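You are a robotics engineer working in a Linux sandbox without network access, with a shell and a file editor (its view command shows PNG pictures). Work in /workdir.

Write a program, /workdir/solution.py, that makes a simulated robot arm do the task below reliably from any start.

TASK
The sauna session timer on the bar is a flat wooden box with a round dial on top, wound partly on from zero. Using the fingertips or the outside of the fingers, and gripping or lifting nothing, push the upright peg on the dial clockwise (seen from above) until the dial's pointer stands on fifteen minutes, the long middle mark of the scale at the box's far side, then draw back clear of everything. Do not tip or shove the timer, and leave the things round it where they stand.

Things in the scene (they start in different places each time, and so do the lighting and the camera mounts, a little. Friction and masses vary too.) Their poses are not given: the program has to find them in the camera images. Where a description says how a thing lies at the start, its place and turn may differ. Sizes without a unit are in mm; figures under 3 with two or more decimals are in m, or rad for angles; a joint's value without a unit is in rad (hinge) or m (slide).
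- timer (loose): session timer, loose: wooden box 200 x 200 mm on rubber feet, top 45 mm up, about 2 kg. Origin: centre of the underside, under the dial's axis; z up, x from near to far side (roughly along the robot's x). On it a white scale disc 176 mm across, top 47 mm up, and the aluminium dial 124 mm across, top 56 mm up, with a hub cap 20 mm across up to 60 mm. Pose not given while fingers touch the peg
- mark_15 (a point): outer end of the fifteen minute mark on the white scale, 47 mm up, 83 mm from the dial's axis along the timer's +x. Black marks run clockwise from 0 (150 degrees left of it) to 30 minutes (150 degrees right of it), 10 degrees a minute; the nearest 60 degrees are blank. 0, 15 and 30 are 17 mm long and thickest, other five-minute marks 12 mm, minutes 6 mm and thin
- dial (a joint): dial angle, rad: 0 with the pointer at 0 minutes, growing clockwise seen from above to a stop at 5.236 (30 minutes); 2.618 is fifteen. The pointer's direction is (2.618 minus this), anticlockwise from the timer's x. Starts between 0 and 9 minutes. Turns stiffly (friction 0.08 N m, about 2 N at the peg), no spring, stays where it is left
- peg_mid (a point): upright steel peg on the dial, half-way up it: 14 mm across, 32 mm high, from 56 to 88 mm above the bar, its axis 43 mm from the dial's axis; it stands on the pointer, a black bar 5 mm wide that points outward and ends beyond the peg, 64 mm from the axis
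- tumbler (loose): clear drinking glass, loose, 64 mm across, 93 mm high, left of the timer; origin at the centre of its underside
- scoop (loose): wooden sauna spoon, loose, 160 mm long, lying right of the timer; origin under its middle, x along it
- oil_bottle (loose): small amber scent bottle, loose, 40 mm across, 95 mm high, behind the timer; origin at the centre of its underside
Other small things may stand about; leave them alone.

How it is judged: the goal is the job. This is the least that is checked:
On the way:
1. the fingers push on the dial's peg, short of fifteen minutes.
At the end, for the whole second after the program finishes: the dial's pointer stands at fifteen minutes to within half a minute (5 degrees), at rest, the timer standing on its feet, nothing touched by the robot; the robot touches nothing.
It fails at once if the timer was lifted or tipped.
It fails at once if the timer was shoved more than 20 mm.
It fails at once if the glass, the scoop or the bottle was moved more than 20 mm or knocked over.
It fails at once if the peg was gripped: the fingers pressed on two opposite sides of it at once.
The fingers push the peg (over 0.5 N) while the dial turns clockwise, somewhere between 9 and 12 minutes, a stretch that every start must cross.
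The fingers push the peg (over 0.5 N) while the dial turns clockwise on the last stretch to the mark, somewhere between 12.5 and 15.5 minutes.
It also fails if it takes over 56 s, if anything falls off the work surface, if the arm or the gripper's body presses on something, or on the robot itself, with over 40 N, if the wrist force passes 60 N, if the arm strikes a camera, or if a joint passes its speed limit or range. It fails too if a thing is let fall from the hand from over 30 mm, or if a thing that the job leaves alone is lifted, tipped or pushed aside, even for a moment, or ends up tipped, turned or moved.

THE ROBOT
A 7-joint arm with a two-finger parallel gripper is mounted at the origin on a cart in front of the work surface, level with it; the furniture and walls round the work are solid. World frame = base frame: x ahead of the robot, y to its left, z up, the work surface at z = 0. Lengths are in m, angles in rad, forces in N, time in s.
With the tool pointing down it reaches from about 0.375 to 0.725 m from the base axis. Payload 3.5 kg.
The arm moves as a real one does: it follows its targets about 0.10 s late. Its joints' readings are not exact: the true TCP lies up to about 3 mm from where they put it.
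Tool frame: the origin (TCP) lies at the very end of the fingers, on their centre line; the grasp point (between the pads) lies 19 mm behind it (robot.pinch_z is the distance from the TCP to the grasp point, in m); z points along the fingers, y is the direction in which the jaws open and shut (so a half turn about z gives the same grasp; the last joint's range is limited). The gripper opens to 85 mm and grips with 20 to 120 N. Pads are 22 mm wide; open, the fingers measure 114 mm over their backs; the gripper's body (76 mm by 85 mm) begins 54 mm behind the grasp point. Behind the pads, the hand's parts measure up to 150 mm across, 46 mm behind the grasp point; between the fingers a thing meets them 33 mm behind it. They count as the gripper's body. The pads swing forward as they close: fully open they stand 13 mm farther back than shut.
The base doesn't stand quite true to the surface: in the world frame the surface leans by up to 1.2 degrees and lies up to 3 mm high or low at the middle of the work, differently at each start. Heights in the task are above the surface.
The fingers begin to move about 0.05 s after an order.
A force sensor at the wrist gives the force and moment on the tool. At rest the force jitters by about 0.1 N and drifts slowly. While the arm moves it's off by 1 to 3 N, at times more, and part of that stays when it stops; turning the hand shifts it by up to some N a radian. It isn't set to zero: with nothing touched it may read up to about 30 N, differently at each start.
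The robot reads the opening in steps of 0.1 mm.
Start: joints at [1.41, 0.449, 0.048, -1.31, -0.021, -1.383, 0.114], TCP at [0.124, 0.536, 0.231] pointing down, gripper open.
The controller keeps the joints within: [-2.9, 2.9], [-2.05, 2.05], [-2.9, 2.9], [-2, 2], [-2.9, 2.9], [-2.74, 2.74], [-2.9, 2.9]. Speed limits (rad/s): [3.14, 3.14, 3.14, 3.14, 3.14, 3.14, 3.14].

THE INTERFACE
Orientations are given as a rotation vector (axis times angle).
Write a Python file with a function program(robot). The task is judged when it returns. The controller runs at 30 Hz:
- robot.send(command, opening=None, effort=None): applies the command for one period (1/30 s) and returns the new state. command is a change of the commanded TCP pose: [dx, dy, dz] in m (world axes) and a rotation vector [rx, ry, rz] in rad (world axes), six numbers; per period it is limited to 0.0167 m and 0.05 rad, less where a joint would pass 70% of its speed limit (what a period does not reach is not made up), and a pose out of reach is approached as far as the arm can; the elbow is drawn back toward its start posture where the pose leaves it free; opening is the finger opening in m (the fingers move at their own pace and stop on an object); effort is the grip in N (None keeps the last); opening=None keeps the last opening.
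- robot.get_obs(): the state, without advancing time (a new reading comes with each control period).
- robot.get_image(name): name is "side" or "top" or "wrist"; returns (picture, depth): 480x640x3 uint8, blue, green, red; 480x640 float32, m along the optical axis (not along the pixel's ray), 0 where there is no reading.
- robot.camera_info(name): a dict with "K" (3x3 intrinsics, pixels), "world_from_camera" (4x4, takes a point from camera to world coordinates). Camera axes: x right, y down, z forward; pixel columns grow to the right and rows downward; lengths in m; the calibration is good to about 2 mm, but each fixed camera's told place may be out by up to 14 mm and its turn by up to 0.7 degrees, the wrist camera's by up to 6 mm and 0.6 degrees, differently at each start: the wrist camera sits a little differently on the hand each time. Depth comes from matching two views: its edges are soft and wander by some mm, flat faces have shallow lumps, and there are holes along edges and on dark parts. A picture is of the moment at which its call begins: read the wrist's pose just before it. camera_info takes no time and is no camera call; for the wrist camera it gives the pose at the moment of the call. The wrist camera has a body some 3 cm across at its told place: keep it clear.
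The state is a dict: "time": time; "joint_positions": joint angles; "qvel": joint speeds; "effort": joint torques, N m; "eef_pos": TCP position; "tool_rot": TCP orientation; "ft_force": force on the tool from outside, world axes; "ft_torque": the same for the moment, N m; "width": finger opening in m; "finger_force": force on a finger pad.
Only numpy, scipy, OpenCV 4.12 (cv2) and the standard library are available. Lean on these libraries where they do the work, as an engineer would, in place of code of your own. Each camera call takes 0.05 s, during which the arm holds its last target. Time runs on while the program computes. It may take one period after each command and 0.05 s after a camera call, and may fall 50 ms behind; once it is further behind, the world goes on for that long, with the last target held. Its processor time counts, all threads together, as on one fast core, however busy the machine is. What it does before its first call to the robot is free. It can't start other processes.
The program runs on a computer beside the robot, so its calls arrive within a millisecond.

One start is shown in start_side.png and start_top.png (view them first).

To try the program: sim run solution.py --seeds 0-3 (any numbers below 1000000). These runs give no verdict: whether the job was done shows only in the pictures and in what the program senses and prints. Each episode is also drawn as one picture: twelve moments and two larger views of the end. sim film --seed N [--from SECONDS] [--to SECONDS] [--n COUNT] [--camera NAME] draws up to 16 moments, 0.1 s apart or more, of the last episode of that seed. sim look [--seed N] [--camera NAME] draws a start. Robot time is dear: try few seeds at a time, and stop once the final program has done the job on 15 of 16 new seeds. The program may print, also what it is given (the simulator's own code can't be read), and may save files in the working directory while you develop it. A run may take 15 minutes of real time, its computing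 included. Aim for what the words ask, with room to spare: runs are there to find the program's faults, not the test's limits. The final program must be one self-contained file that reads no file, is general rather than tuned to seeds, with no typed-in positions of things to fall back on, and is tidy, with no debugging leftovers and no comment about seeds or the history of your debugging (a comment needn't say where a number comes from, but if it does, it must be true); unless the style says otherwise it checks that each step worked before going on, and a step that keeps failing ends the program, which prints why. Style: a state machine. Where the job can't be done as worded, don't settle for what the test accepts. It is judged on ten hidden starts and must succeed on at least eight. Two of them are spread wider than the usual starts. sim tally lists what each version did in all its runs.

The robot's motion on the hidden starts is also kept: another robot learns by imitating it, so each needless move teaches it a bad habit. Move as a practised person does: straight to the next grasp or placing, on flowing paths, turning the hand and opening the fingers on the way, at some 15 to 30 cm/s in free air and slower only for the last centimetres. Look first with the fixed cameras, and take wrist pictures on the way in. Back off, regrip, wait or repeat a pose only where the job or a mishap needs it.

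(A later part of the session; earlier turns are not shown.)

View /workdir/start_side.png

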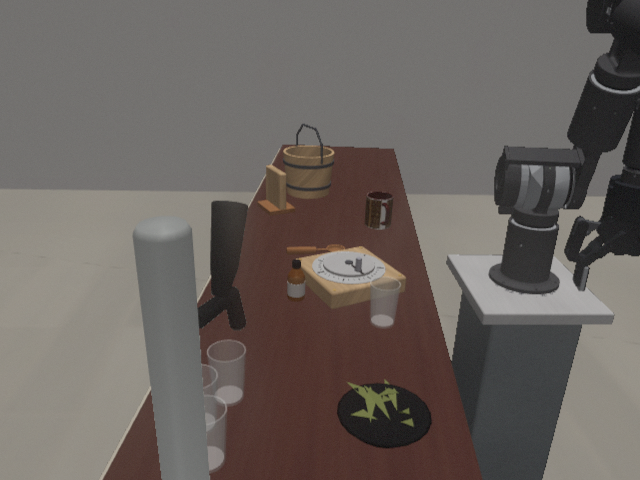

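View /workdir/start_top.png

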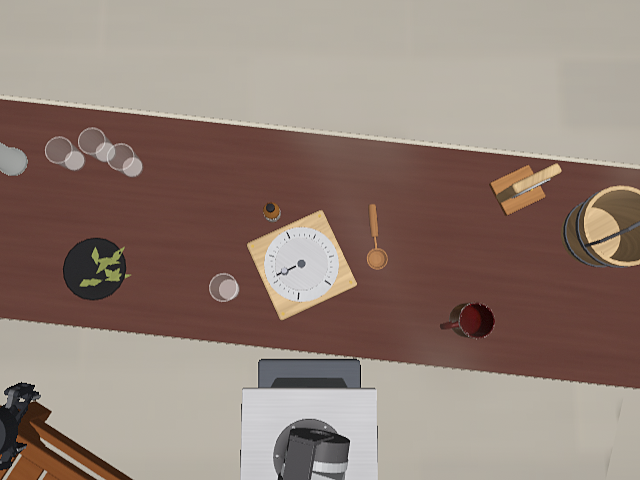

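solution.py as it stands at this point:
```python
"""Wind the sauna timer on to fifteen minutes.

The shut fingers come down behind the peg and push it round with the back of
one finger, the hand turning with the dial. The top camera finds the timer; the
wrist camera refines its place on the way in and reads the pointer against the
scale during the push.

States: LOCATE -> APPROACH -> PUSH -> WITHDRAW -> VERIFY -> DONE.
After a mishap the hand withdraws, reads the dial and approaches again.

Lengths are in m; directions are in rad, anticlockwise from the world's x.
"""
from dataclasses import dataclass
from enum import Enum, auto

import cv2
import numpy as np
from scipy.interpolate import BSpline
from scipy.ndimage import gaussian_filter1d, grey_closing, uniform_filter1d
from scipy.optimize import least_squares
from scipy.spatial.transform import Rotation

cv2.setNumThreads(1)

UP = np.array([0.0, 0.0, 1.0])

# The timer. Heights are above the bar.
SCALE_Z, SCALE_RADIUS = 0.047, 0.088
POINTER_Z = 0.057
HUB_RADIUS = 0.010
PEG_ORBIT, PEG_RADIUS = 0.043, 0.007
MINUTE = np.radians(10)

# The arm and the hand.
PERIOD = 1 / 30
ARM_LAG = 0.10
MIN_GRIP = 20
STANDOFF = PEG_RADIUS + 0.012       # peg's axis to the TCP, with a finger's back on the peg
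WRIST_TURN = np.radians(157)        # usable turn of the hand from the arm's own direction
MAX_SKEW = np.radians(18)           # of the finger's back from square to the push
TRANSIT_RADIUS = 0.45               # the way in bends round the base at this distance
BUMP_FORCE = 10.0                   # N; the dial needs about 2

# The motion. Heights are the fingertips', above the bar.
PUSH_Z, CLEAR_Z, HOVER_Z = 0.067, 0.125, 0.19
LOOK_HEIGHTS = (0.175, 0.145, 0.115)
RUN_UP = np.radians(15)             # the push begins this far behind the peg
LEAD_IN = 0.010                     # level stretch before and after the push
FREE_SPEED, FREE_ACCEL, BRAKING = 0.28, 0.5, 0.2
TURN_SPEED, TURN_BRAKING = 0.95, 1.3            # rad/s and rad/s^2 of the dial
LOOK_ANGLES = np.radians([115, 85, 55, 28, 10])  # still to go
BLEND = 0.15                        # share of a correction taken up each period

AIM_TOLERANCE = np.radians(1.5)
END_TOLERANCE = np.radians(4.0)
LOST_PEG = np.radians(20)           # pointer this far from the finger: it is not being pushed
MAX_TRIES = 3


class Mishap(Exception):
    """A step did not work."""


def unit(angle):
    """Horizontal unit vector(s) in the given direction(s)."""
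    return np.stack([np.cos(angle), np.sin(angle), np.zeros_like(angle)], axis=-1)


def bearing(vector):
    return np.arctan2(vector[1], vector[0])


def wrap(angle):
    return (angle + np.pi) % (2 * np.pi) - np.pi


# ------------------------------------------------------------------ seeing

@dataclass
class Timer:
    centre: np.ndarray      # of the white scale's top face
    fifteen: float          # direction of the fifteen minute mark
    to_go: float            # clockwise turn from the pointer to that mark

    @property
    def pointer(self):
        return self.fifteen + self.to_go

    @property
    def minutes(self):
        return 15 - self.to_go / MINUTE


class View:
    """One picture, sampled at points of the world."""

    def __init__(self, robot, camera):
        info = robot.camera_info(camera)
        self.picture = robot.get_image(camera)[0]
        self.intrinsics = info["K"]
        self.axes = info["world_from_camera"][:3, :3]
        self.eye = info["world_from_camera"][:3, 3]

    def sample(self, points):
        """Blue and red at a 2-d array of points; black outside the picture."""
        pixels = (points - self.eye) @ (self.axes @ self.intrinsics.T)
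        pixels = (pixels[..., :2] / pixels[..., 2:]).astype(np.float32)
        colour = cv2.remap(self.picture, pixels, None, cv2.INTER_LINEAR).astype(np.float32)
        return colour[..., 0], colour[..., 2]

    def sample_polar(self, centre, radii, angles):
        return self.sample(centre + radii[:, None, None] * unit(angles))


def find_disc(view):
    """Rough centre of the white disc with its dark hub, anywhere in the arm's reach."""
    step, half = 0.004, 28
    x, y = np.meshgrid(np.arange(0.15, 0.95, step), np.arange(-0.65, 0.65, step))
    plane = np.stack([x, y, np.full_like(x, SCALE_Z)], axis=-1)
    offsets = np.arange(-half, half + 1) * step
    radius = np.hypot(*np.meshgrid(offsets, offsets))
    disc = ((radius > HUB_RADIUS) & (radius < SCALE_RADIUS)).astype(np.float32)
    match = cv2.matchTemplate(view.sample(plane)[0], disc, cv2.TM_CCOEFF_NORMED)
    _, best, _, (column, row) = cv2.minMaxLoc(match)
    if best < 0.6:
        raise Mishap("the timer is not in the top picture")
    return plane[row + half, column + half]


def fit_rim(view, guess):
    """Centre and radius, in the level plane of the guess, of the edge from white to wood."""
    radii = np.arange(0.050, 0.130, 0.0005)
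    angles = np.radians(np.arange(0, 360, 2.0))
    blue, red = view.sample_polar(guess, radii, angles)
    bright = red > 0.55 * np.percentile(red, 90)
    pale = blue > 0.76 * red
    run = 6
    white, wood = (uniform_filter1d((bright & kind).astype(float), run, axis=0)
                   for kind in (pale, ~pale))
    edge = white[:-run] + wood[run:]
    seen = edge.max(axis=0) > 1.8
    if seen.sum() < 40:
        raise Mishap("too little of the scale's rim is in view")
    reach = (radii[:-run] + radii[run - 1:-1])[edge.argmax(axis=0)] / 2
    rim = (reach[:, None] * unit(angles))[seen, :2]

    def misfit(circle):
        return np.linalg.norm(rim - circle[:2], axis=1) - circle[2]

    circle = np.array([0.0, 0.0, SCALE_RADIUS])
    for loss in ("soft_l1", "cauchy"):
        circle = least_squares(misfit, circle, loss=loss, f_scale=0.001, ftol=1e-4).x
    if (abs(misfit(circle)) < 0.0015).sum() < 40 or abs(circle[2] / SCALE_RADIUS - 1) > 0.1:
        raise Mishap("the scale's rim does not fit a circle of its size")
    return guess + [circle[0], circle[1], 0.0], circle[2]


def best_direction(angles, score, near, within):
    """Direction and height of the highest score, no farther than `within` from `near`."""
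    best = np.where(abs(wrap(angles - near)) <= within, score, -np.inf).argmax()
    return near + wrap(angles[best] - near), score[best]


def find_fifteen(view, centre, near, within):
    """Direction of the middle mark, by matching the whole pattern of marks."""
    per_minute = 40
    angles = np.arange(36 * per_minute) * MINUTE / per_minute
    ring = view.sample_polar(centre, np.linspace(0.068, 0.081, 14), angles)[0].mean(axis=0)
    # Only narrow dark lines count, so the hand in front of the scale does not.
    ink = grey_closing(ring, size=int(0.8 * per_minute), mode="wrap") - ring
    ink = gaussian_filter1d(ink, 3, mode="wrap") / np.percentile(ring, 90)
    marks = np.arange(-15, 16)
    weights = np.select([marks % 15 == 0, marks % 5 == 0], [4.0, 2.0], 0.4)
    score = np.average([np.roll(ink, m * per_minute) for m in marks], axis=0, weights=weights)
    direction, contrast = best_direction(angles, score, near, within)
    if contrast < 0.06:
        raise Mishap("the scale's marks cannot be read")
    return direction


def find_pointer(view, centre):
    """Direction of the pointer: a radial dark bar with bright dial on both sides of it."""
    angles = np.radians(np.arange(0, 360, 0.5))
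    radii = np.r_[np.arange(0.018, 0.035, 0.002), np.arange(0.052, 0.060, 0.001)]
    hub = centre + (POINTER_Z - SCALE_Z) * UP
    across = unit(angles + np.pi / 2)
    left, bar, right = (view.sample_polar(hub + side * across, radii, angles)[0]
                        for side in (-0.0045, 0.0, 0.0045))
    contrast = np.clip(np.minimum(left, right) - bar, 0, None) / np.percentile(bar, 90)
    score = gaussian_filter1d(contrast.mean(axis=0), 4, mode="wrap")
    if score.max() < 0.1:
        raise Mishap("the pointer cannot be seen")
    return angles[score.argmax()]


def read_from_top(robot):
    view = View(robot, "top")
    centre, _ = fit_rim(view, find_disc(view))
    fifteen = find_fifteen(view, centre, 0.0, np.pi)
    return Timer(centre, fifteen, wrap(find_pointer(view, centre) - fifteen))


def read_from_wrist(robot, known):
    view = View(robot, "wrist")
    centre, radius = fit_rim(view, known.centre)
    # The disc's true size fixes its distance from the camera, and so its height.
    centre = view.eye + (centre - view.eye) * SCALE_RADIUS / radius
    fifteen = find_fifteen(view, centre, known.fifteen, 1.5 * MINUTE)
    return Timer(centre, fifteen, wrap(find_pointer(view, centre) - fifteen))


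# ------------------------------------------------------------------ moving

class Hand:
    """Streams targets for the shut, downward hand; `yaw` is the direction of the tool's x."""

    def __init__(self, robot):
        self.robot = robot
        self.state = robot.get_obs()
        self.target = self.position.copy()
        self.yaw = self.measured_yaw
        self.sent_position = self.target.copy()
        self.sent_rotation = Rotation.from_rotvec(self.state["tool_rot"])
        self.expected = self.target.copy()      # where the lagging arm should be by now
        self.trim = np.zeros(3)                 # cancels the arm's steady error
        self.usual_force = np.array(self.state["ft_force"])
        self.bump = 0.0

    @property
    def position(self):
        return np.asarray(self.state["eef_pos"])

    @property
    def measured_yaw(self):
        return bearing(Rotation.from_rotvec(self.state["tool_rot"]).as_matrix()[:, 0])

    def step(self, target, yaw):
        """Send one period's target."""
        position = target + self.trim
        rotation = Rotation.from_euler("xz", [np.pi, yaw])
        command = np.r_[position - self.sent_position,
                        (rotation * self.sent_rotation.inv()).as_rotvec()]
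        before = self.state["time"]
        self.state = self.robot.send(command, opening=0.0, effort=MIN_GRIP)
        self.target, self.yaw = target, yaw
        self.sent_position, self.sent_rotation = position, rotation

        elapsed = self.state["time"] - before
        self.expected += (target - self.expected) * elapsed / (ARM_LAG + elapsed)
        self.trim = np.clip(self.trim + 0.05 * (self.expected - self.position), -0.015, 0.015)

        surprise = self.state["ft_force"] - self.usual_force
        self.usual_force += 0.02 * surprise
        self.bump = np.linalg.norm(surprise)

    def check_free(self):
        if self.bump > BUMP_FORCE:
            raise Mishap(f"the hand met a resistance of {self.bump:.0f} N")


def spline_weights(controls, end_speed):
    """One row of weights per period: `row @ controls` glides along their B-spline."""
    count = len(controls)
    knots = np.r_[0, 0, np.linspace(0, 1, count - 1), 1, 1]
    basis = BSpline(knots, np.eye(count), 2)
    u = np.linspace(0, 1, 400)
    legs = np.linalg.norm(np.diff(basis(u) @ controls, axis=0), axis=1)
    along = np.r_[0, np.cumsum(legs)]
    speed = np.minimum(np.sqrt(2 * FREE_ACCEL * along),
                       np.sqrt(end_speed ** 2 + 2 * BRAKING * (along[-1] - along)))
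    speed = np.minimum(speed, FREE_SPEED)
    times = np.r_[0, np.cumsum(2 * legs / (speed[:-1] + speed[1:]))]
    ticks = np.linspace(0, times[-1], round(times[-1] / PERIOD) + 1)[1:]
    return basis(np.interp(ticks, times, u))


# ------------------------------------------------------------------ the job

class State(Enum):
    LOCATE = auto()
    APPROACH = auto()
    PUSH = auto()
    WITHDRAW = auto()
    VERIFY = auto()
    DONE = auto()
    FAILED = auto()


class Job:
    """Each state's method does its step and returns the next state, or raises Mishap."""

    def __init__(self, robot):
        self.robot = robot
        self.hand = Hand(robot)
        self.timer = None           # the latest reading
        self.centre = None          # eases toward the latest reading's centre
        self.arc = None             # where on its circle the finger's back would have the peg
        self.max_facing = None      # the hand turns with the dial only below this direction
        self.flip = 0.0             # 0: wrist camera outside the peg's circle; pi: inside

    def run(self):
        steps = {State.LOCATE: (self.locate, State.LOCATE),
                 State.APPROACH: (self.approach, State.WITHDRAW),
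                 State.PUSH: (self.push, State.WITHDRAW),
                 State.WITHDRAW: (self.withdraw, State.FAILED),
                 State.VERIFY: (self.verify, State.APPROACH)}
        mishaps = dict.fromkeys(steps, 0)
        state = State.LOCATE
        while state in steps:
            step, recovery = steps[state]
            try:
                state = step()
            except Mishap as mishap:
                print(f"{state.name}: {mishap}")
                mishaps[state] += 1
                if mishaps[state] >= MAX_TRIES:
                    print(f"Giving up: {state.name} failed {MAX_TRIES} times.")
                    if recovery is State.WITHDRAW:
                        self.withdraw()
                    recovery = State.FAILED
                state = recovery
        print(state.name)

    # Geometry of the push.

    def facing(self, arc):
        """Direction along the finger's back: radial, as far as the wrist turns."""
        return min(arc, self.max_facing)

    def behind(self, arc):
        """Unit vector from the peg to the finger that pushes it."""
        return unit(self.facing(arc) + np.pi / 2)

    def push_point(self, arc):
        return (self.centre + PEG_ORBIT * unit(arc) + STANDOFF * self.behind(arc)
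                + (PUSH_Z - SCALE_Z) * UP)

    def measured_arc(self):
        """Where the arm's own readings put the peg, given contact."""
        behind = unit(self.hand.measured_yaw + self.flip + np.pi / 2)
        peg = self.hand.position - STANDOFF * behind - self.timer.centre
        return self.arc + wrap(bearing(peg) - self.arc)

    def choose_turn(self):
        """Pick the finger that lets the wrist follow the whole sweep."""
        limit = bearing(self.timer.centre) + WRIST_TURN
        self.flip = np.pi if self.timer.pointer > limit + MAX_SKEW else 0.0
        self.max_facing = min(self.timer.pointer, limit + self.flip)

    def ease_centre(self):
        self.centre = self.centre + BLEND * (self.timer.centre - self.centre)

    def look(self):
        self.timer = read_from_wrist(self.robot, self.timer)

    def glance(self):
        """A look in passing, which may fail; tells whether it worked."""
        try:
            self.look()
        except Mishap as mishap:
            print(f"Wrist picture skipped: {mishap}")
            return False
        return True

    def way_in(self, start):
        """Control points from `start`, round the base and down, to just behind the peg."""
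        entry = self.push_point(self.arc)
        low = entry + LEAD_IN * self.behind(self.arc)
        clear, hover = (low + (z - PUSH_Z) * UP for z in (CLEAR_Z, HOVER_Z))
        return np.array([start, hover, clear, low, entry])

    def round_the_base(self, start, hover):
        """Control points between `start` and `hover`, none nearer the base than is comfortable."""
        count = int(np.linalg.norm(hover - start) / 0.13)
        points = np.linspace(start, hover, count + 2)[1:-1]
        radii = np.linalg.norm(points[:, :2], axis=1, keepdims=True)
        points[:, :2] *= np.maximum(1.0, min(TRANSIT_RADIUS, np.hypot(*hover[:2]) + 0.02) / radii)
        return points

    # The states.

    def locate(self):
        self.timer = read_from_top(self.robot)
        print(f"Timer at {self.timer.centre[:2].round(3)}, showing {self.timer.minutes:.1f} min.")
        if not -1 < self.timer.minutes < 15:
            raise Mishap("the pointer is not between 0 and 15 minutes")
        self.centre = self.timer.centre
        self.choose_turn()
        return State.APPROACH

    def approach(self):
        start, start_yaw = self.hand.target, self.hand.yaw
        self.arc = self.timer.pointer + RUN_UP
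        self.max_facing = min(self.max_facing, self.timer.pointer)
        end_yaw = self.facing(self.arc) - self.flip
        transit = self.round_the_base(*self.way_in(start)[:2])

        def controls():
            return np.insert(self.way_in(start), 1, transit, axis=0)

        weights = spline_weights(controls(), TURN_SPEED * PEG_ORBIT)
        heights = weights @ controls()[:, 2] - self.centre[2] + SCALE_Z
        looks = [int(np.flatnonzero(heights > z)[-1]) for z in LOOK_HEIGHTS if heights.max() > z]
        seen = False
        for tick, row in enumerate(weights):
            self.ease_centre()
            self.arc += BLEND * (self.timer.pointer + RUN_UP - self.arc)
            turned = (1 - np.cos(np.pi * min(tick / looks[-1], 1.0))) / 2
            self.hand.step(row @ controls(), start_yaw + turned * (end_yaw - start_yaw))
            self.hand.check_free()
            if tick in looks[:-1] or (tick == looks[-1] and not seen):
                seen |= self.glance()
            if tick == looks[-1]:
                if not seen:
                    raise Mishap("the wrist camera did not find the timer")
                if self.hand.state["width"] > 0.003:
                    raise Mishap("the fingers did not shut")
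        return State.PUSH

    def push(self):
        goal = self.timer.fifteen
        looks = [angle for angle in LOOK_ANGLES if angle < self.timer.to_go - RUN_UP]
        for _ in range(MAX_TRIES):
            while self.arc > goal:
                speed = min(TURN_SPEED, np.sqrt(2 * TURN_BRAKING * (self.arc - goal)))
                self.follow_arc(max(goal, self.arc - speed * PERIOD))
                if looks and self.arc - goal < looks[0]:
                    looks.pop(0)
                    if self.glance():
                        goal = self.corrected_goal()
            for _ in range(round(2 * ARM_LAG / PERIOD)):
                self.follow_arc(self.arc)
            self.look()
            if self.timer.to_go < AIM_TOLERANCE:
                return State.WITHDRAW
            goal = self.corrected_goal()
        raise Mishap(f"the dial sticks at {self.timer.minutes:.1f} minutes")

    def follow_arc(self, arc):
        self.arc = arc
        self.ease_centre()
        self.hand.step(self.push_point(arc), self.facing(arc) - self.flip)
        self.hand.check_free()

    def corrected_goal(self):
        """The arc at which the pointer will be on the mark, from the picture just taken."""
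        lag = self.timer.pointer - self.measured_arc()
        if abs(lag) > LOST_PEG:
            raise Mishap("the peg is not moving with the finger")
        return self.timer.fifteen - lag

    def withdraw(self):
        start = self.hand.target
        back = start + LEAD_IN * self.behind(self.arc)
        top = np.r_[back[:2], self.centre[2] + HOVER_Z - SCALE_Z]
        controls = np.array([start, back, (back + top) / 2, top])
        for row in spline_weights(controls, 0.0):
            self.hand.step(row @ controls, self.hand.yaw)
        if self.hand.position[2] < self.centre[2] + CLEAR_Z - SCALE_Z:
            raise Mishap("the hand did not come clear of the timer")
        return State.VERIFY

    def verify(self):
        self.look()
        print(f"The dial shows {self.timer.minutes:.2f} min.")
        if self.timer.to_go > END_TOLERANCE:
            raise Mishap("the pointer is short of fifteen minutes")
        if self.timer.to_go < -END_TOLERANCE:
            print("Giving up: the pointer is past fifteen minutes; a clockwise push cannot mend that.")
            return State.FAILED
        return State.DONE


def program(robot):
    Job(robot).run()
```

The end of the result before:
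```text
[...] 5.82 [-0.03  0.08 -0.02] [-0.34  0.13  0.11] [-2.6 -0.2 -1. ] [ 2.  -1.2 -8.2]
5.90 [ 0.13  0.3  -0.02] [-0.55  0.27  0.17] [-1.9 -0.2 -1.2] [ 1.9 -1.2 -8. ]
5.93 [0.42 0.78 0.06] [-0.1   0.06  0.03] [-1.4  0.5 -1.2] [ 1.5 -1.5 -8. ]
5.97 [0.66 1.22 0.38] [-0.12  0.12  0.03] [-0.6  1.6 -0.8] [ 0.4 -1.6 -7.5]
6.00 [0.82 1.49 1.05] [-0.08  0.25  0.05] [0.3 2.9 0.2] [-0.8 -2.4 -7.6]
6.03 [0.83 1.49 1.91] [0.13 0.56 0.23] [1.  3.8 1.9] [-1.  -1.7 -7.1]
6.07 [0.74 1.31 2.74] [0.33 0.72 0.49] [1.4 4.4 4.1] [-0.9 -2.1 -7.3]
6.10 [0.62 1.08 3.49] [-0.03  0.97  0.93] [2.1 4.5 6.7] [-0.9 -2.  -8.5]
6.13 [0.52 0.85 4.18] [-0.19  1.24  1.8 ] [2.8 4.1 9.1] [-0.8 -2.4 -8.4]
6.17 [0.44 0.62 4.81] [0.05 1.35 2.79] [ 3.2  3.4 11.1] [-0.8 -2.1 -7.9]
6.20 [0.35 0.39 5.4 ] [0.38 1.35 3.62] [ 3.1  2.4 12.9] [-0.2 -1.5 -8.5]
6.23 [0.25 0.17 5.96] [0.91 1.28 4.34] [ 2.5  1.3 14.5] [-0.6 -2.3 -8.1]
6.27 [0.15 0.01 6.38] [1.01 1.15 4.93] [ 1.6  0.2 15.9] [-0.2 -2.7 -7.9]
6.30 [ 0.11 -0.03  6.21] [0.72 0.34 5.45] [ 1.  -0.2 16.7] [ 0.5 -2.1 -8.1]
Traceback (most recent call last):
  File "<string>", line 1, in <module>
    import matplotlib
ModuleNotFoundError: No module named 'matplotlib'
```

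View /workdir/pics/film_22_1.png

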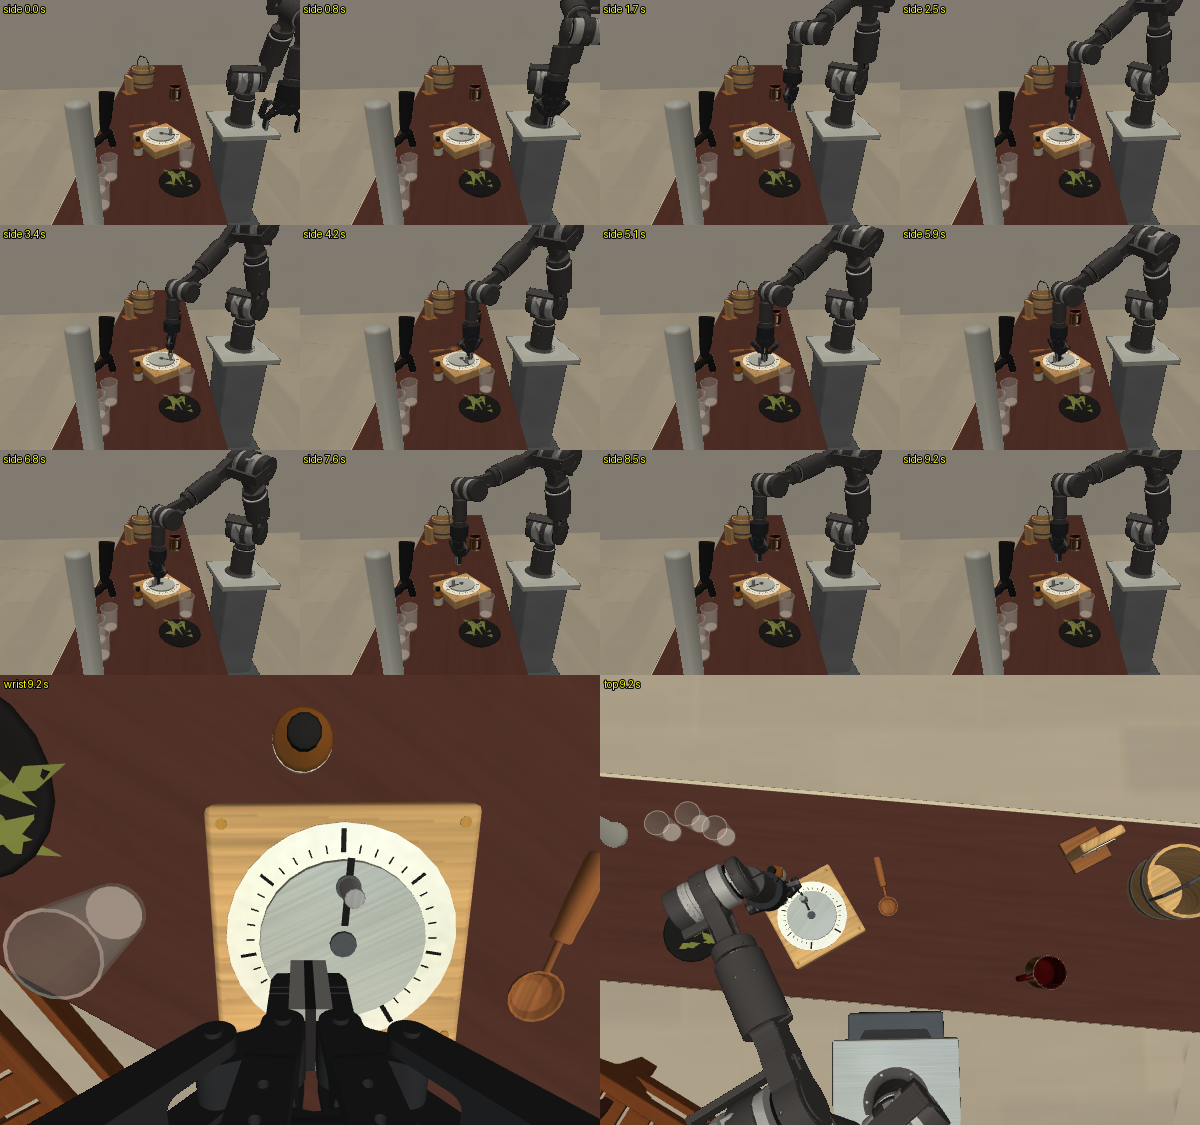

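```bash
cd /workdir; python3 - <<'E'
s=open('solution.py').read()
def rep(a,b):
    global s
    assert s.count(a)==1,a
    s=s.replace(a,b)
rep("PEG_RADIUS + 0.012 ","PEG_RADIUS + 0.014 ")
rep("""LOOK_HEIGHTS = (0.175, 0.145, 0.115)
""","""LOOK_HEIGHTS = (0.175, 0.145, 0.115)     # the lower ones only if the first look fails
""")
rep("""TURN_SPEED, TURN_BRAKING = 0.95, 1.3            # rad/s and rad/s^2 of the dial
LOOK_ANGLES = np.radians([115, 85, 55, 28, 10])  # still to go
""","""HAND_TURN_SPEED = 0.9               # rad/s, mean, against the arm
TURN_SPEED = 0.95                   # rad/s of the dial
TURN_GAIN = 2.4                     # 1/s: near the mark, speed per angle still to go
LOOK_ANGLES = np.radians([95, 55, 25, 7])   # still to go
""")
rep("""AIM_TOLERANCE = np.radians(1.5)
""","""STOP_SHORT = np.radians(1.0)        # the lagging arm runs on by about this much
AIM_TOLERANCE = np.radians(2.0)
""")
rep("""MAX_TRIES = 3
""","""PUSH_TIMEOUT = 6.0
MAX_TRIES = 3
""")
rep("""        self.target, self.yaw = target, yaw
        self.sent""","""        move = target - self.target
        self.target, self.yaw = target, yaw
        self.sent""")
rep("""        self.trim = np.clip(self.trim + 0.05 * (self.expected - self.position), -0.015, 0.015)
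""","""        # Error along the motion is mostly friction's lag; trimming that would overshoot the stop.
        error = self.expected - self.position
        error -= move * (error @ move) / (move @ move + 1e-12)
        self.trim = np.clip(self.trim + 0.04 * error, -0.015, 0.015)
""")
rep("def spline_weights(controls, end_speed):","def spline_weights(controls, end_speed, min_time=0.0):")
rep("round(times[-1] / PERIOD) + 1)","round(max(times[-1], min_time) / PERIOD) + 1)")
rep("""        weights = spline_weights(controls(), TURN_SPEED * PEG_ORBIT)
""","""        turn = end_yaw - start_yaw
        swing = bearing(self.centre) - bearing(start)
        turn_time = max(abs(turn), abs(turn - swing)) / HAND_TURN_SPEED
        weights = spline_weights(controls(), TURN_SPEED * PEG_ORBIT, turn_time)
""")
rep("turned * (end_yaw - start_yaw))","turned * turn)")
rep("""            if tick in looks[:-1] or (tick == looks[-1] and not seen):
                seen |= self.glance()
""","""            if tick in looks and not seen:
                seen = self.glance()
""")
a=s.index("    def push(self):"); b=s.index("    def follow_arc")
s=s[:a]+'''    def push(self):
        goal = self.timer.fifteen
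        looks = [angle for angle in LOOK_ANGLES if angle < self.timer.to_go - MINUTE]
        deadline = self.hand.state["time"] + PUSH_TIMEOUT
        while self.hand.state["time"] < deadline:
            to_go = self.measured_arc() - goal
            if looks and to_go < looks[0]:
                looks.pop(0)
                if self.glance():
                    goal = self.corrected_goal()
            elif to_go > STOP_SHORT:
                self.follow_arc(self.arc - min(TURN_SPEED, TURN_GAIN * to_go) * PERIOD)
            else:
                self.look()
                if self.timer.to_go < AIM_TOLERANCE:
                    return State.WITHDRAW
                goal = self.corrected_goal()
                self.follow_arc(self.arc)
        raise Mishap(f"the dial sticks at {self.timer.minutes:.1f} minutes")

'''+s[b:]
open('solution.py','w').write(s)
E
cat solution.py dev/log.py > dev/s.py; sim run dev/s.py --seeds 1,2,13 | cut -c1-170
(cat solution.py dev/log.py; echo "MAX_SKEW=np.radians(-25)") > dev/sB.py;  sim run dev/sB.py --seeds 13
```

```text
seed 1: ran (8.9 s)
  peaks (forces smoothed over 0.04 s; joint_speed as a share of its limit): {'wrist_N': 3.65, 'joint_speed': 0.56}
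  printed:
    Timer at [0.455 0.221], showing 1.4 min.
      t1.95 c[468.2 198.7  48. ] 15@28.5 togo 135.50 lag 11.0 peg_in_tool [-35.3  10.  141.9] trim [-1.8 -0.8 -2.6] bump 1.9 q7 -2.13
      t4.03 c[465.7 199.   48.3] 15@28.5 togo 94.50 lag 3.3 peg_in_tool [-0.1 18.5 18.9] trim [-2.5  1.  -1. ] bump 2.5 q7 -1.65
      t4.88 c[462.6 200.   48.3] 15@28.2 togo 50.25 lag 2.9 peg_in_tool [-1.  18.7 19.5] trim [-1.7 -0.2 -0.4] bump 1.9 q7 -0.94
      t5.53 c[461.4 202.1  48.5] 15@28.2 togo 20.75 lag 3.1 peg_in_tool [-0.8 18.6 19.5] trim [-1.9 -1.4 -0.2] bump 2.0 q7 -0.42
      t5.98 c[461.2 203.2  48.8] 15@28.2 togo 4.75 lag 3.1 peg_in_tool [-0.7 18.6 20. ] trim [-2.2 -2.2 -0.2] bump 1.5 q7 -0.17
      t6.17 c[461.2 203.4  48.8] 15@28.2 togo 0.25 lag 3.0 peg_in_tool [-0.8 18.7 19.9] trim [-2.3 -2.2 -0.2] bump 3.8 q7 -0.12
      t7.55 c[460.6 203.1  49. ] 15@28.2 togo -0.75 lag -10.8 peg_in_tool [ -1.1  28.7 142.1] trim [-2.6 -0.1 -0.5] bump 1.2 q7 0.01
    The dial shows 15.08 min.
    DONE
      q4 min -1.84 q7 -2.40..0.11
seed 2: ran (8.32 s)
  peaks (forces smoothed over 0.04 s; joint_speed as a share of its limit): {'wrist_N': 3.17, 'joint_speed': 0.29}
  printed:
    Timer at [ 0.438 -0.1  ], showing 8.3 min.
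      t2.82 c[ 422.7 -111.1   44.3] 15@-35.0 togo 66.50 lag -32.9 peg_in_tool [-35.4  66.4 144.6] trim [-1.8 -0.8 -2.9] bump 1.7 q7 -0.62
      t4.40 c[ 421.7 -108.4   44.4] 15@-35.2 togo 46.25 lag -3.7 peg_in_tool [-0.4 23.8 18.8] trim [-1.  -0.7 -1.3] bump 3.0 q7 -0.53
      t4.95 c[ 420.2 -105.7   44.4] 15@-35.2 togo 20.75 lag -3.6 peg_in_tool [-1.8 23.6 19.4] trim [-1.1 -0.7 -0.8] bump 2.4 q7 -0.12
      t5.47 c[ 419.9 -103.7   44.3] 15@-35.0 togo 3.50 lag -4.0 peg_in_tool [-2.3 23.9 20. ] trim [-1.4 -0.6 -0.6] bump 2.0 q7 0.15
      t5.58 c[ 419.9 -103.5   44.4] 15@-35.0 togo 0.50 lag -3.7 peg_in_tool [-2.5 23.6 19.9] trim [-1.5 -0.7 -0.6] bump 1.3 q7 0.18
      t6.97 c[ 419.3 -104.1   44. ] 15@-34.7 togo -0.25 lag -16.8 peg_in_tool [ -2.3  33.4 142.8] trim [-1.2 -0.9 -0.6] bump 0.9 q7 0.33
    The dial shows 15.03 min.
    DONE
      q4 min -1.82 q7 -0.75..0.33
seed 13: ran (8.68 s)
  peaks (forces smoothed over 0.04 s; joint_speed as a share of its limit): {'wrist_N': 3.4, 'joint_speed': 0.3}
  printed:
    Timer at [0.569 0.062], showing 4.6 min.
      t2.45 c[555.6  49.2  49.6] 15@-10.5 togo 104.50 lag -19.1 peg_in_tool [-30.2  47.3 139.2] trim [-0.2  0.3 -2.3] bump 1.1 q7 -1.33
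      t4.70 c[552.9  45.7  50.2] 15@-10.5 togo 48.50 lag -6.4 peg_in_tool [-4.8 25.9 19. ] trim [-1.5  0.2 -0.5] bump 1.8 q7 -0.60
      t5.25 c[550.6  45.   50.2] 15@-10.5 togo 23.50 lag -6.7 peg_in_tool [-4.9 26.3 19.6] trim [-2.5 -0.7 -0.3] bump 4.0 q7 -0.18
      t5.70 c[549.   45.1  50.3] 15@-10.7 togo 6.25 lag -6.7 peg_in_tool [-4.  26.2 20.1] trim [-3.5 -1.  -0.3] bump 3.7 q7 0.08
      t5.95 c[548.8  45.1  50.4] 15@-10.5 togo 0.00 lag -7.1 peg_in_tool [-2.4 26.3 19.6] trim [-3.7 -0.9 -0.4] bump 3.4 q7 0.13
      t7.33 c[549.1  44.2  50.2] 15@-10.5 togo -0.50 lag -20.8 peg_in_tool [ -1.5  36.9 142.2] trim [-2.  -0.5 -0.5] bump 0.8 q7 0.24
    The dial shows 15.05 min.
    DONE
      q4 min -1.63 q7 -1.42..0.24
seed 1 drawn, picture: /workdir/pics/film_25_1.png
seed 2 drawn, picture: /workdir/pics/film_25_2.png
seed 13 drawn, picture: /workdir/pics/film_25_13.png
3 run
seed 13: ran (8.68 s)
  peaks (forces smoothed over 0.04 s; joint_speed as a share of its limit): {'wrist_N': 3.4, 'joint_speed': 0.3}
  printed:
    Timer at [0.569 0.062], showing 4.6 min.
      t2.45 c[555.6  49.2  49.6] 15@-10.5 togo 104.50 lag -19.1 peg_in_tool [-30.2  47.3 139.2] trim [-0.2  0.3 -2.3] bump 1.1 q7 -1.33
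      t4.70 c[552.9  45.7  50.2] 15@-10.5 togo 48.50 lag -6.4 peg_in_tool [-4.8 25.9 19. ] trim [-1.5  0.2 -0.5] bump 1.8 q7 -0.60
      t5.25 c[550.6  45.   50.2] 15@-10.5 togo 23.50 lag -6.7 peg_in_tool [-4.9 26.3 19.6] trim [-2.5 -0.7 -0.3] bump 4.0 q7 -0.18
      t5.70 c[549.   45.1  50.3] 15@-10.7 togo 6.25 lag -6.7 peg_in_tool [-4.  26.2 20.1] trim [-3.5 -1.  -0.3] bump 3.7 q7 0.08
      t5.95 c[548.8  45.1  50.4] 15@-10.5 togo 0.00 lag -7.1 peg_in_tool [-2.4 26.3 19.6] trim [-3.7 -0.9 -0.4] bump 3.4 q7 0.13
      t7.33 c[549.1  44.2  50.2] 15@-10.5 togo -0.50 lag -20.8 peg_in_tool [ -1.5  36.9 142.2] trim [-2.  -0.5 -0.5] bump 0.8 q7 0.24
    The dial shows 15.05 min.
    DONE
      q4 min -1.63 q7 -1.42..0.24
seed 13 drawn, picture: /workdir/pics/film_26_13.png
1 run
```

```bash
cd /workdir; sim run dev/sB.py --seeds 14,15 | cut -c1-170
```

```text
seed 14: ran (9.8 s)
  peaks (forces smoothed over 0.04 s; joint_speed as a share of its limit): {'wrist_N': 3.31, 'joint_speed': 0.36}
  printed:
    Timer at [ 0.499 -0.041], showing 2.2 min.
      t2.92 c[496.8 -60.7  47.9] 15@40.5 togo 128.00 lag 26.1 peg_in_tool [  4.8   4.2 140.7] trim [-0.9 -0.3 -2.2] bump 0.7 q7 -0.01
      t4.87 c[495.8 -58.1  48.8] 15@40.7 togo 100.75 lag 5.6 peg_in_tool [  0.  -16.9  18.8] trim [-0.8  0.9 -1.1] bump 1.9 q7 0.61
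      t5.78 c[496.7 -54.2  49.2] 15@41.0 togo 54.50 lag 5.7 peg_in_tool [ -0.2 -16.9  18.9] trim [ 1.1 -1.2 -0.6] bump 3.5 q7 1.44
      t6.37 c[498.7 -52.6  49.4] 15@40.8 togo 26.25 lag 5.8 peg_in_tool [ -0.7 -16.9  19.2] trim [ 1.5 -2.9 -0.3] bump 2.6 q7 1.94
      t6.82 c[500.2 -52.2  49.4] 15@40.8 togo 7.25 lag 5.6 peg_in_tool [ -1. -17.  20.] trim [ 1.3 -3.8 -0.3] bump 2.2 q7 2.25
      t7.07 c[500.5 -52.2  49.4] 15@40.8 togo 1.25 lag 6.1 peg_in_tool [ -0.9 -16.6  19.8] trim [ 1.3 -3.9 -0.4] bump 3.3 q7 2.31
      t8.45 c[500.1 -53.1  48.8] 15@40.5 togo -3.00 lag -11.6 peg_in_tool [ -0.  -30.6 142.5] trim [-0.8 -0.9 -0.9] bump 0.9 q7 2.49
    The dial shows 15.30 min.
    DONE
      q4 min -1.77 q7 -0.07..2.49
seed 15: ran (8.8 s)
  peaks (forces smoothed over 0.04 s; joint_speed as a share of its limit): {'wrist_N': 3.83, 'joint_speed': 0.31}
  printed:
    Timer at [0.524 0.22 ], showing 3.5 min.
      t1.98 c[518.8 207.4  56.3] 15@-8.5 togo 114.00 lag -22.7 peg_in_tool [-26.8  50.2 133.1] trim [-0.5  0.  -1.9] bump 2.2 q7 -1.21
      t3.70 c[518.9 210.6  52.9] 15@-9.2 togo 99.75 lag 4.3 peg_in_tool [ 2.5 17.7 22.8] trim [-1.5  0.6 -0.5] bump 4.2 q7 -0.95
      t4.62 c[519.5 213.6  52.3] 15@-9.2 togo 51.25 lag 4.6 peg_in_tool [ 2.4 17.5 20.6] trim [-1.4 -0.  -0.2] bump 2.1 q7 -0.21
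      t5.20 c[520.9 214.7  52.1] 15@-9.5 togo 23.50 lag 5.1 peg_in_tool [ 2.1 17.1 20.4] trim [-1.6 -0.3 -0.2] bump 1.6 q7 0.24
      t5.65 c[522. 215.  52.] 15@-9.0 togo 6.00 lag 5.1 peg_in_tool [ 1.9 17.1 20.1] trim [-1.8 -0.4 -0.1] bump 1.3 q7 0.51
      t6.07 c[522.4 215.   52. ] 15@-8.5 togo 0.00 lag 4.9 peg_in_tool [ 0.7 17.3 19.3] trim [-1.7 -0.4  0.1] bump 2.6 q7 0.58
      t7.45 c[521.3 215.5  52.5] 15@-8.5 togo -0.50 lag -7.8 peg_in_tool [ -0.9  26.5 141.7] trim [-1.3  0.1 -0. ] bump 0.8 q7 0.68
    The dial shows 15.05 min.
    DONE
      q4 min -1.60 q7 -1.32..0.68
seed 14 drawn, picture: /workdir/pics/film_28_14.png
seed 15 drawn, picture: /workdir/pics/film_28_15.png
2 run
```

```bash
cd /workdir; cat > dev/v3.py <<'E'
import sys,glob,pickle; sys.path.insert(0,'.')
import solution as S, numpy as np, cv2
class R:
    def __init__(s,ci,im): s.ci,s.im=ci,im
    def camera_info(s,n): return s.ci
    def get_image(s,n): return s.im,None
def draw(f,ks):
    log,pics=pickle.load(open(f,'rb')); t=S.read_from_top(R(*pics[0][1:3])); out=[]
    for k,(n,ci,im,z,o) in enumerate(pics):
        if k==0: continue
        t=S.read_from_wrist(R(ci,im),t); im=im.copy(); T=ci['world_from_camera']
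        def px(p):
            c=(p-T[:3,3])@T[:3,:3]@ci['K'].T; return c[...,:2]/c[...,2:]
        pts=px(t.centre+0.080*S.unit(np.linspace(0,6.28,200))).round().astype(int); pts=pts[(pts[:,1]<320)&(pts[:,1]>0)&(pts[:,0]>0)&(pts[:,0]<640)]
        d=z[pts[:,1],pts[:,0]]; w=(np.c_[pts,np.ones(len(pts))]@np.linalg.inv(ci['K']).T*d[:,None])@T[:3,:3].T+T[:3,3]
        print(k,'z rim %.1f depth %.1f'%(t.centre[2]*1e3,np.median(w[d>0,2])*1e3))
        for p in px(t.centre+0.088*S.unit(np.linspace(0,6.28,60))): cv2.circle(im,tuple(p.round().astype(int)),1,(0,0,255),-1)
        for a,h,col in((t.fifteen,0,(255,0,0)),(t.pointer,.01,(0,255,0))):
            cv2.line(im,*[tuple(px(t.centre+h*S.UP+r*S.unit(a)).round().astype(int)) for r in(0,.085 if h==0 else .064)],col,1)
        out.append(im)
    return np.hstack([out[k] for k in ks])
if __name__=='__main__':
    cv2.imwrite('dev/a.png',np.vstack([draw(f,[0,-2,-1]) for f in sorted(glob.glob('dev/run_*.pkl'))[-int(sys.argv[1]):]]))
E
python3 dev/v3.py 2
```

View /workdir/dev/a.png

```text
1 z rim 56.3 depth 52.9
2 z rim 52.9 depth 53.4
3 z rim 52.3 depth 53.5
4 z rim 52.1 depth 53.3
5 z rim 52.0 depth 52.9
6 z rim 52.0 depth 52.8
7 z rim 52.5 depth 52.2
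1 z rim 47.9 depth 49.8
2 z rim 48.8 depth 50.2
3 z rim 49.2 depth 50.4
4 z rim 49.4 depth 50.6
5 z rim 49.4 depth 50.4
6 z rim 49.4 depth 50.3
7 z rim 48.8 depth 50.3
```

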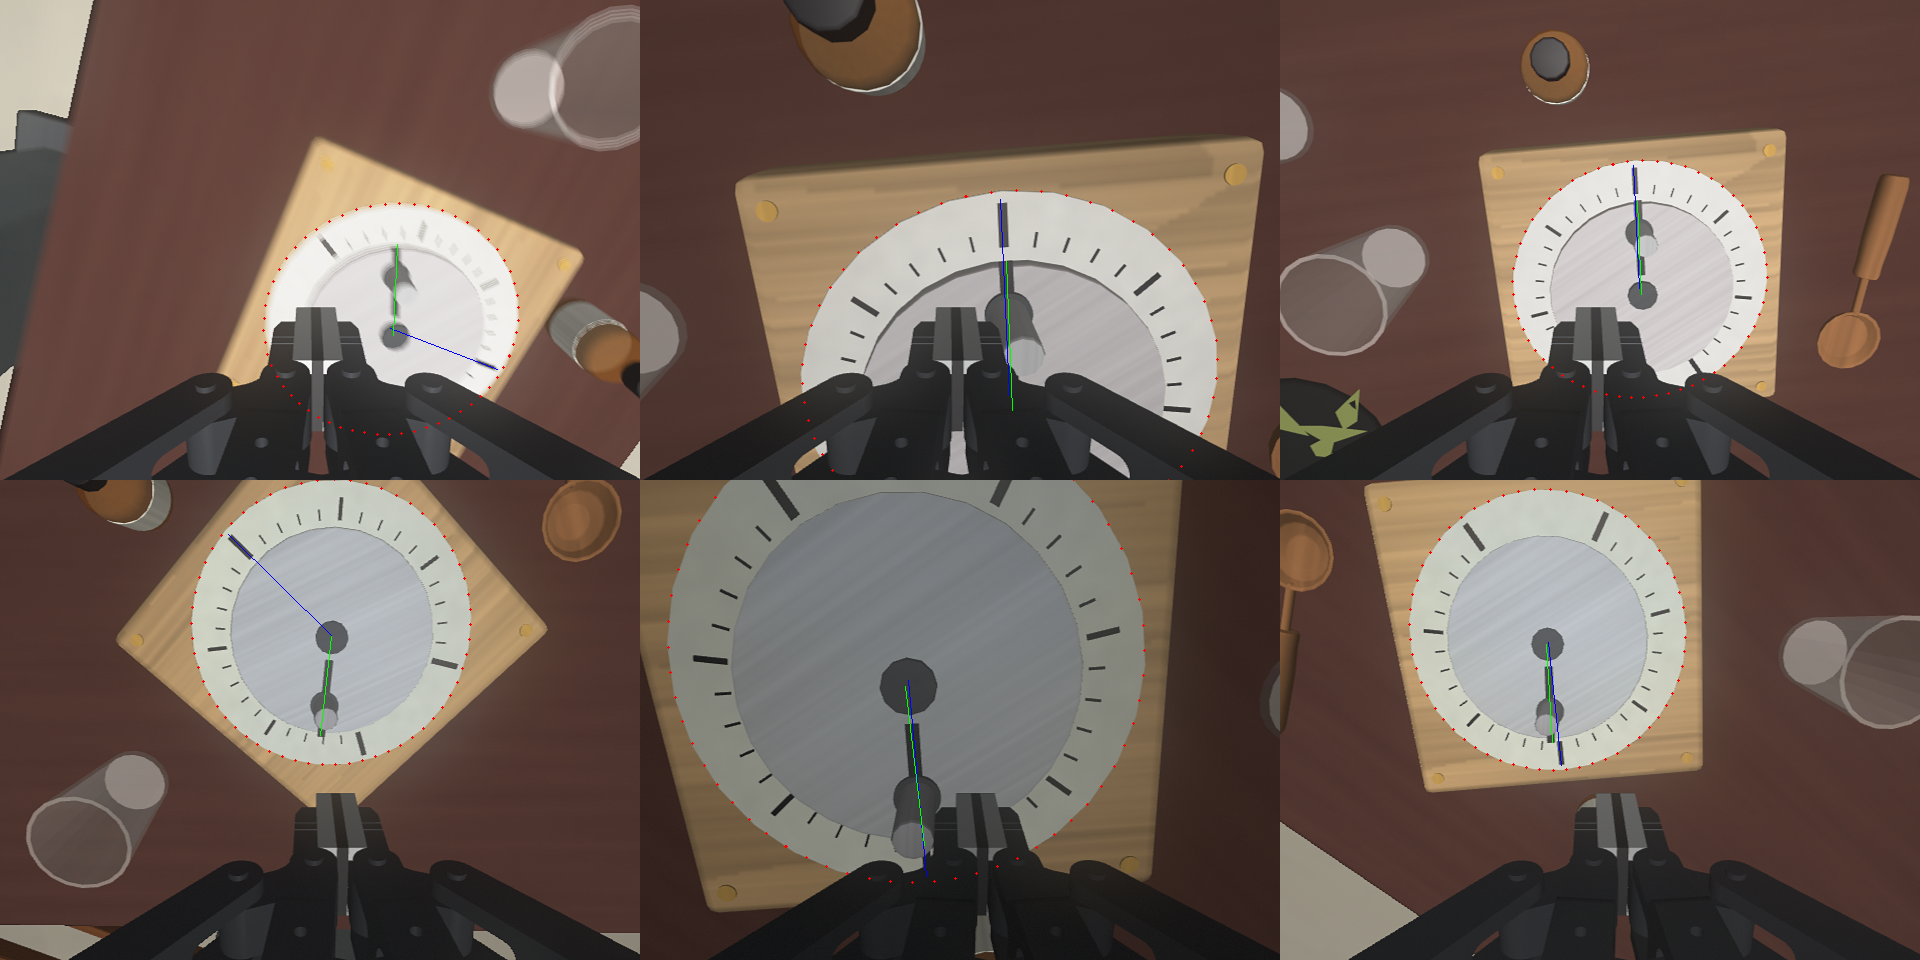

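```bash
cd /workdir; python3 - <<'E'
s=open('solution.py').read()
def rep(a,b):
    global s
    assert s.count(a)==1,a
    s=s.replace(a,b)
rep("self.picture = robot.get_image(camera)[0]","self.picture, self.depth = robot.get_image(camera)")
a=s.index("    def sample(self"); b=s.index("    def sample_polar")
s=s[:a]+'''    def project(self, points):
        """Pixels and depths of a 2-d array of points."""
        seen = (points - self.eye) @ (self.axes @ self.intrinsics.T)
        return (seen[..., :2] / seen[..., 2:]).astype(np.float32), seen[..., 2]

    def sample(self, points):
        """Blue and red at the points; black outside the picture."""
        colour = cv2.remap(self.picture, self.project(points)[0], None, cv2.INTER_LINEAR)
        return colour[..., 0].astype(np.float32), colour[..., 2].astype(np.float32)

    def depth_ratio(self, points):
        """Measured depth over the points' own depth; 0 where there is no reading."""
        pixels, depth = self.project(points)
        return cv2.remap(self.depth, pixels, None, cv2.INTER_NEAREST) / depth

'''+s[b:]
a=s.index("def best_direction"); b=s.index("def find_fifteen")
s=s[:a]+'''def peak_middle(angles, score, peak, within):
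    """Middle of the upper half of a score's peak, which may be flat-topped."""
    offsets = wrap(angles - peak)
    near = abs(offsets) <= within
    weights = np.clip(score[near] - score[near].max() / 2, 0, None)
    return peak + np.average(offsets[near], weights=weights)


'''+s[b:]
rep("""    direction, contrast = best_direction(angles, score, near, within)
    if contrast < 0.06:
        raise Mishap("the scale's marks cannot be read")
    return direction
""","""    score[abs(wrap(angles - near)) > within] = 0
    if score.max() < 0.04:
        raise Mishap("the scale's marks cannot be read")
    return wrap(peak_middle(angles, score, angles[score.argmax()], MINUTE / 2))
""")
rep("np.arange(0.018, 0.035, 0.002), np.arange(0.052, 0.060, 0.001)","np.arange(0.020, 0.033, 0.002), np.arange(0.052, 0.060, 0.001)")
rep("""    return angles[score.argmax()]
""","""    # The peg and the hand hide part of the bar: go by the radii where all its width shows.
    peak = angles[score.argmax()]
    shown = radii * contrast[:, abs(wrap(angles - peak)) <= 1.5 * MINUTE].sum(axis=1)
    return np.median([peak_middle(angles, row, peak, 1.5 * MINUTE)
                      for row in contrast[shown > 0.8 * shown.max()]])
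""")
rep("""    # The disc's true size fixes its distance from the camera, and so its height.
    centre = view.eye + (centre - view.eye) * SCALE_RADIUS / radius
""","""    # Depth on the scale gives its height; readings that disagree with its size are of the hand.
    ring = centre + 0.85 * radius * unit(np.radians(np.arange(360.0)))
    ratios = view.depth_ratio(ring[None])
    ratios = ratios[abs(ratios * radius / SCALE_RADIUS - 1) < 0.05]
    if ratios.size < 40:
        raise Mishap("the scale's depth does not agree with its size")
    centre = view.eye + (centre - view.eye) * np.median(ratios)
""")
open('solution.py','w').write(s)
s=open('dev/v3.py').read()
s=s.replace("def __init__(s,ci,im): s.ci,s.im=ci,im","def __init__(s,ci,im,z): s.ci,s.im,s.z=ci,im,z").replace("s.im,None","s.im,s.z").replace("[1:3]","[1:4]").replace("R(ci,im)","R(ci,im,z)")
s=s.replace("print(k,'z rim %.1f depth %.1f'%(t.centre[2]*1e3,np.median(w[d>0,2])*1e3))","print('%.1f/%.1f/%.1f'%(t.centre[2]*1e3,np.degrees(t.fifteen),np.degrees(t.to_go)),end='  ')")
s=s.replace("out=[]","out=[]; print('\\ntop %.1f/%.1f'%tuple(np.degrees([t.fifteen,t.to_go])),end=' | ')")
open('dev/v3.py','w').write(s)
E
python3 dev/v3.py 10; python3 dev/v3.py 2 >/dev/null
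```

View /workdir/dev/a.png

```text

top -62.9/75.1 | 50.8/-62.9/74.7  51.4/-62.8/74.6  51.1/-62.8/52.2  51.1/-63.0/33.3  51.1/-63.0/13.1  51.0/-63.0/-2.2  51.0/-62.8/-2.4  
top -34.0/66.4 | 47.5/-35.0/66.4  47.1/-34.9/66.5  46.7/-35.2/22.9  46.7/-35.1/12.0  46.4/-35.0/-2.9  47.0/-34.9/-3.1  
top 28.7/135.9 | 50.6/28.5/135.5  50.5/28.4/135.4  50.6/28.2/118.8  50.4/28.6/86.2  50.1/28.2/58.1  49.7/28.3/30.0  49.7/28.2/12.8  49.7/28.2/-3.9  50.0/28.3/-4.3  
top 12.9/124.1 | 45.0/12.1/124.2  44.8/12.1/124.1  45.5/11.9/84.4  46.2/12.0/59.5  46.5/12.0/33.8  46.8/12.1/15.4  46.8/12.0/-2.5  45.8/12.1/-3.6  
top -9.9/104.0 | 51.9/-10.5/103.8  51.6/-10.7/48.4  51.6/-10.6/23.8  51.5/-10.6/6.0  51.5/-10.6/0.2  51.6/-10.6/-0.5  
top -34.0/66.4 | 47.5/-35.0/66.4  46.8/-35.3/46.1  46.7/-35.2/20.5  46.6/-35.1/3.9  46.4/-35.1/0.4  46.9/-34.9/-0.3  
top 28.7/135.9 | 50.5/28.5/135.5  50.3/28.5/94.3  49.8/28.2/50.4  49.6/28.3/20.6  49.6/28.3/4.5  49.6/28.3/0.2  50.0/28.3/-1.0  
top -9.9/104.0 | 51.9/-10.5/103.8  51.6/-10.7/48.4  51.6/-10.6/23.8  51.5/-10.6/6.0  51.5/-10.6/0.2  51.6/-10.6/-0.5  
top -7.6/114.7 | 52.6/-8.6/114.2  53.3/-9.2/99.9  53.3/-9.4/51.6  52.9/-9.5/23.3  52.7/-9.0/5.8  52.7/-8.6/0.2  52.3/-8.4/-0.7  
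top 41.9/128.1 | 49.6/40.5/128.0  50.0/40.7/100.9  50.3/40.9/54.8  50.6/40.9/26.3  50.9/40.7/7.5  50.7/40.7/1.2  50.3/40.6/-2.9
```

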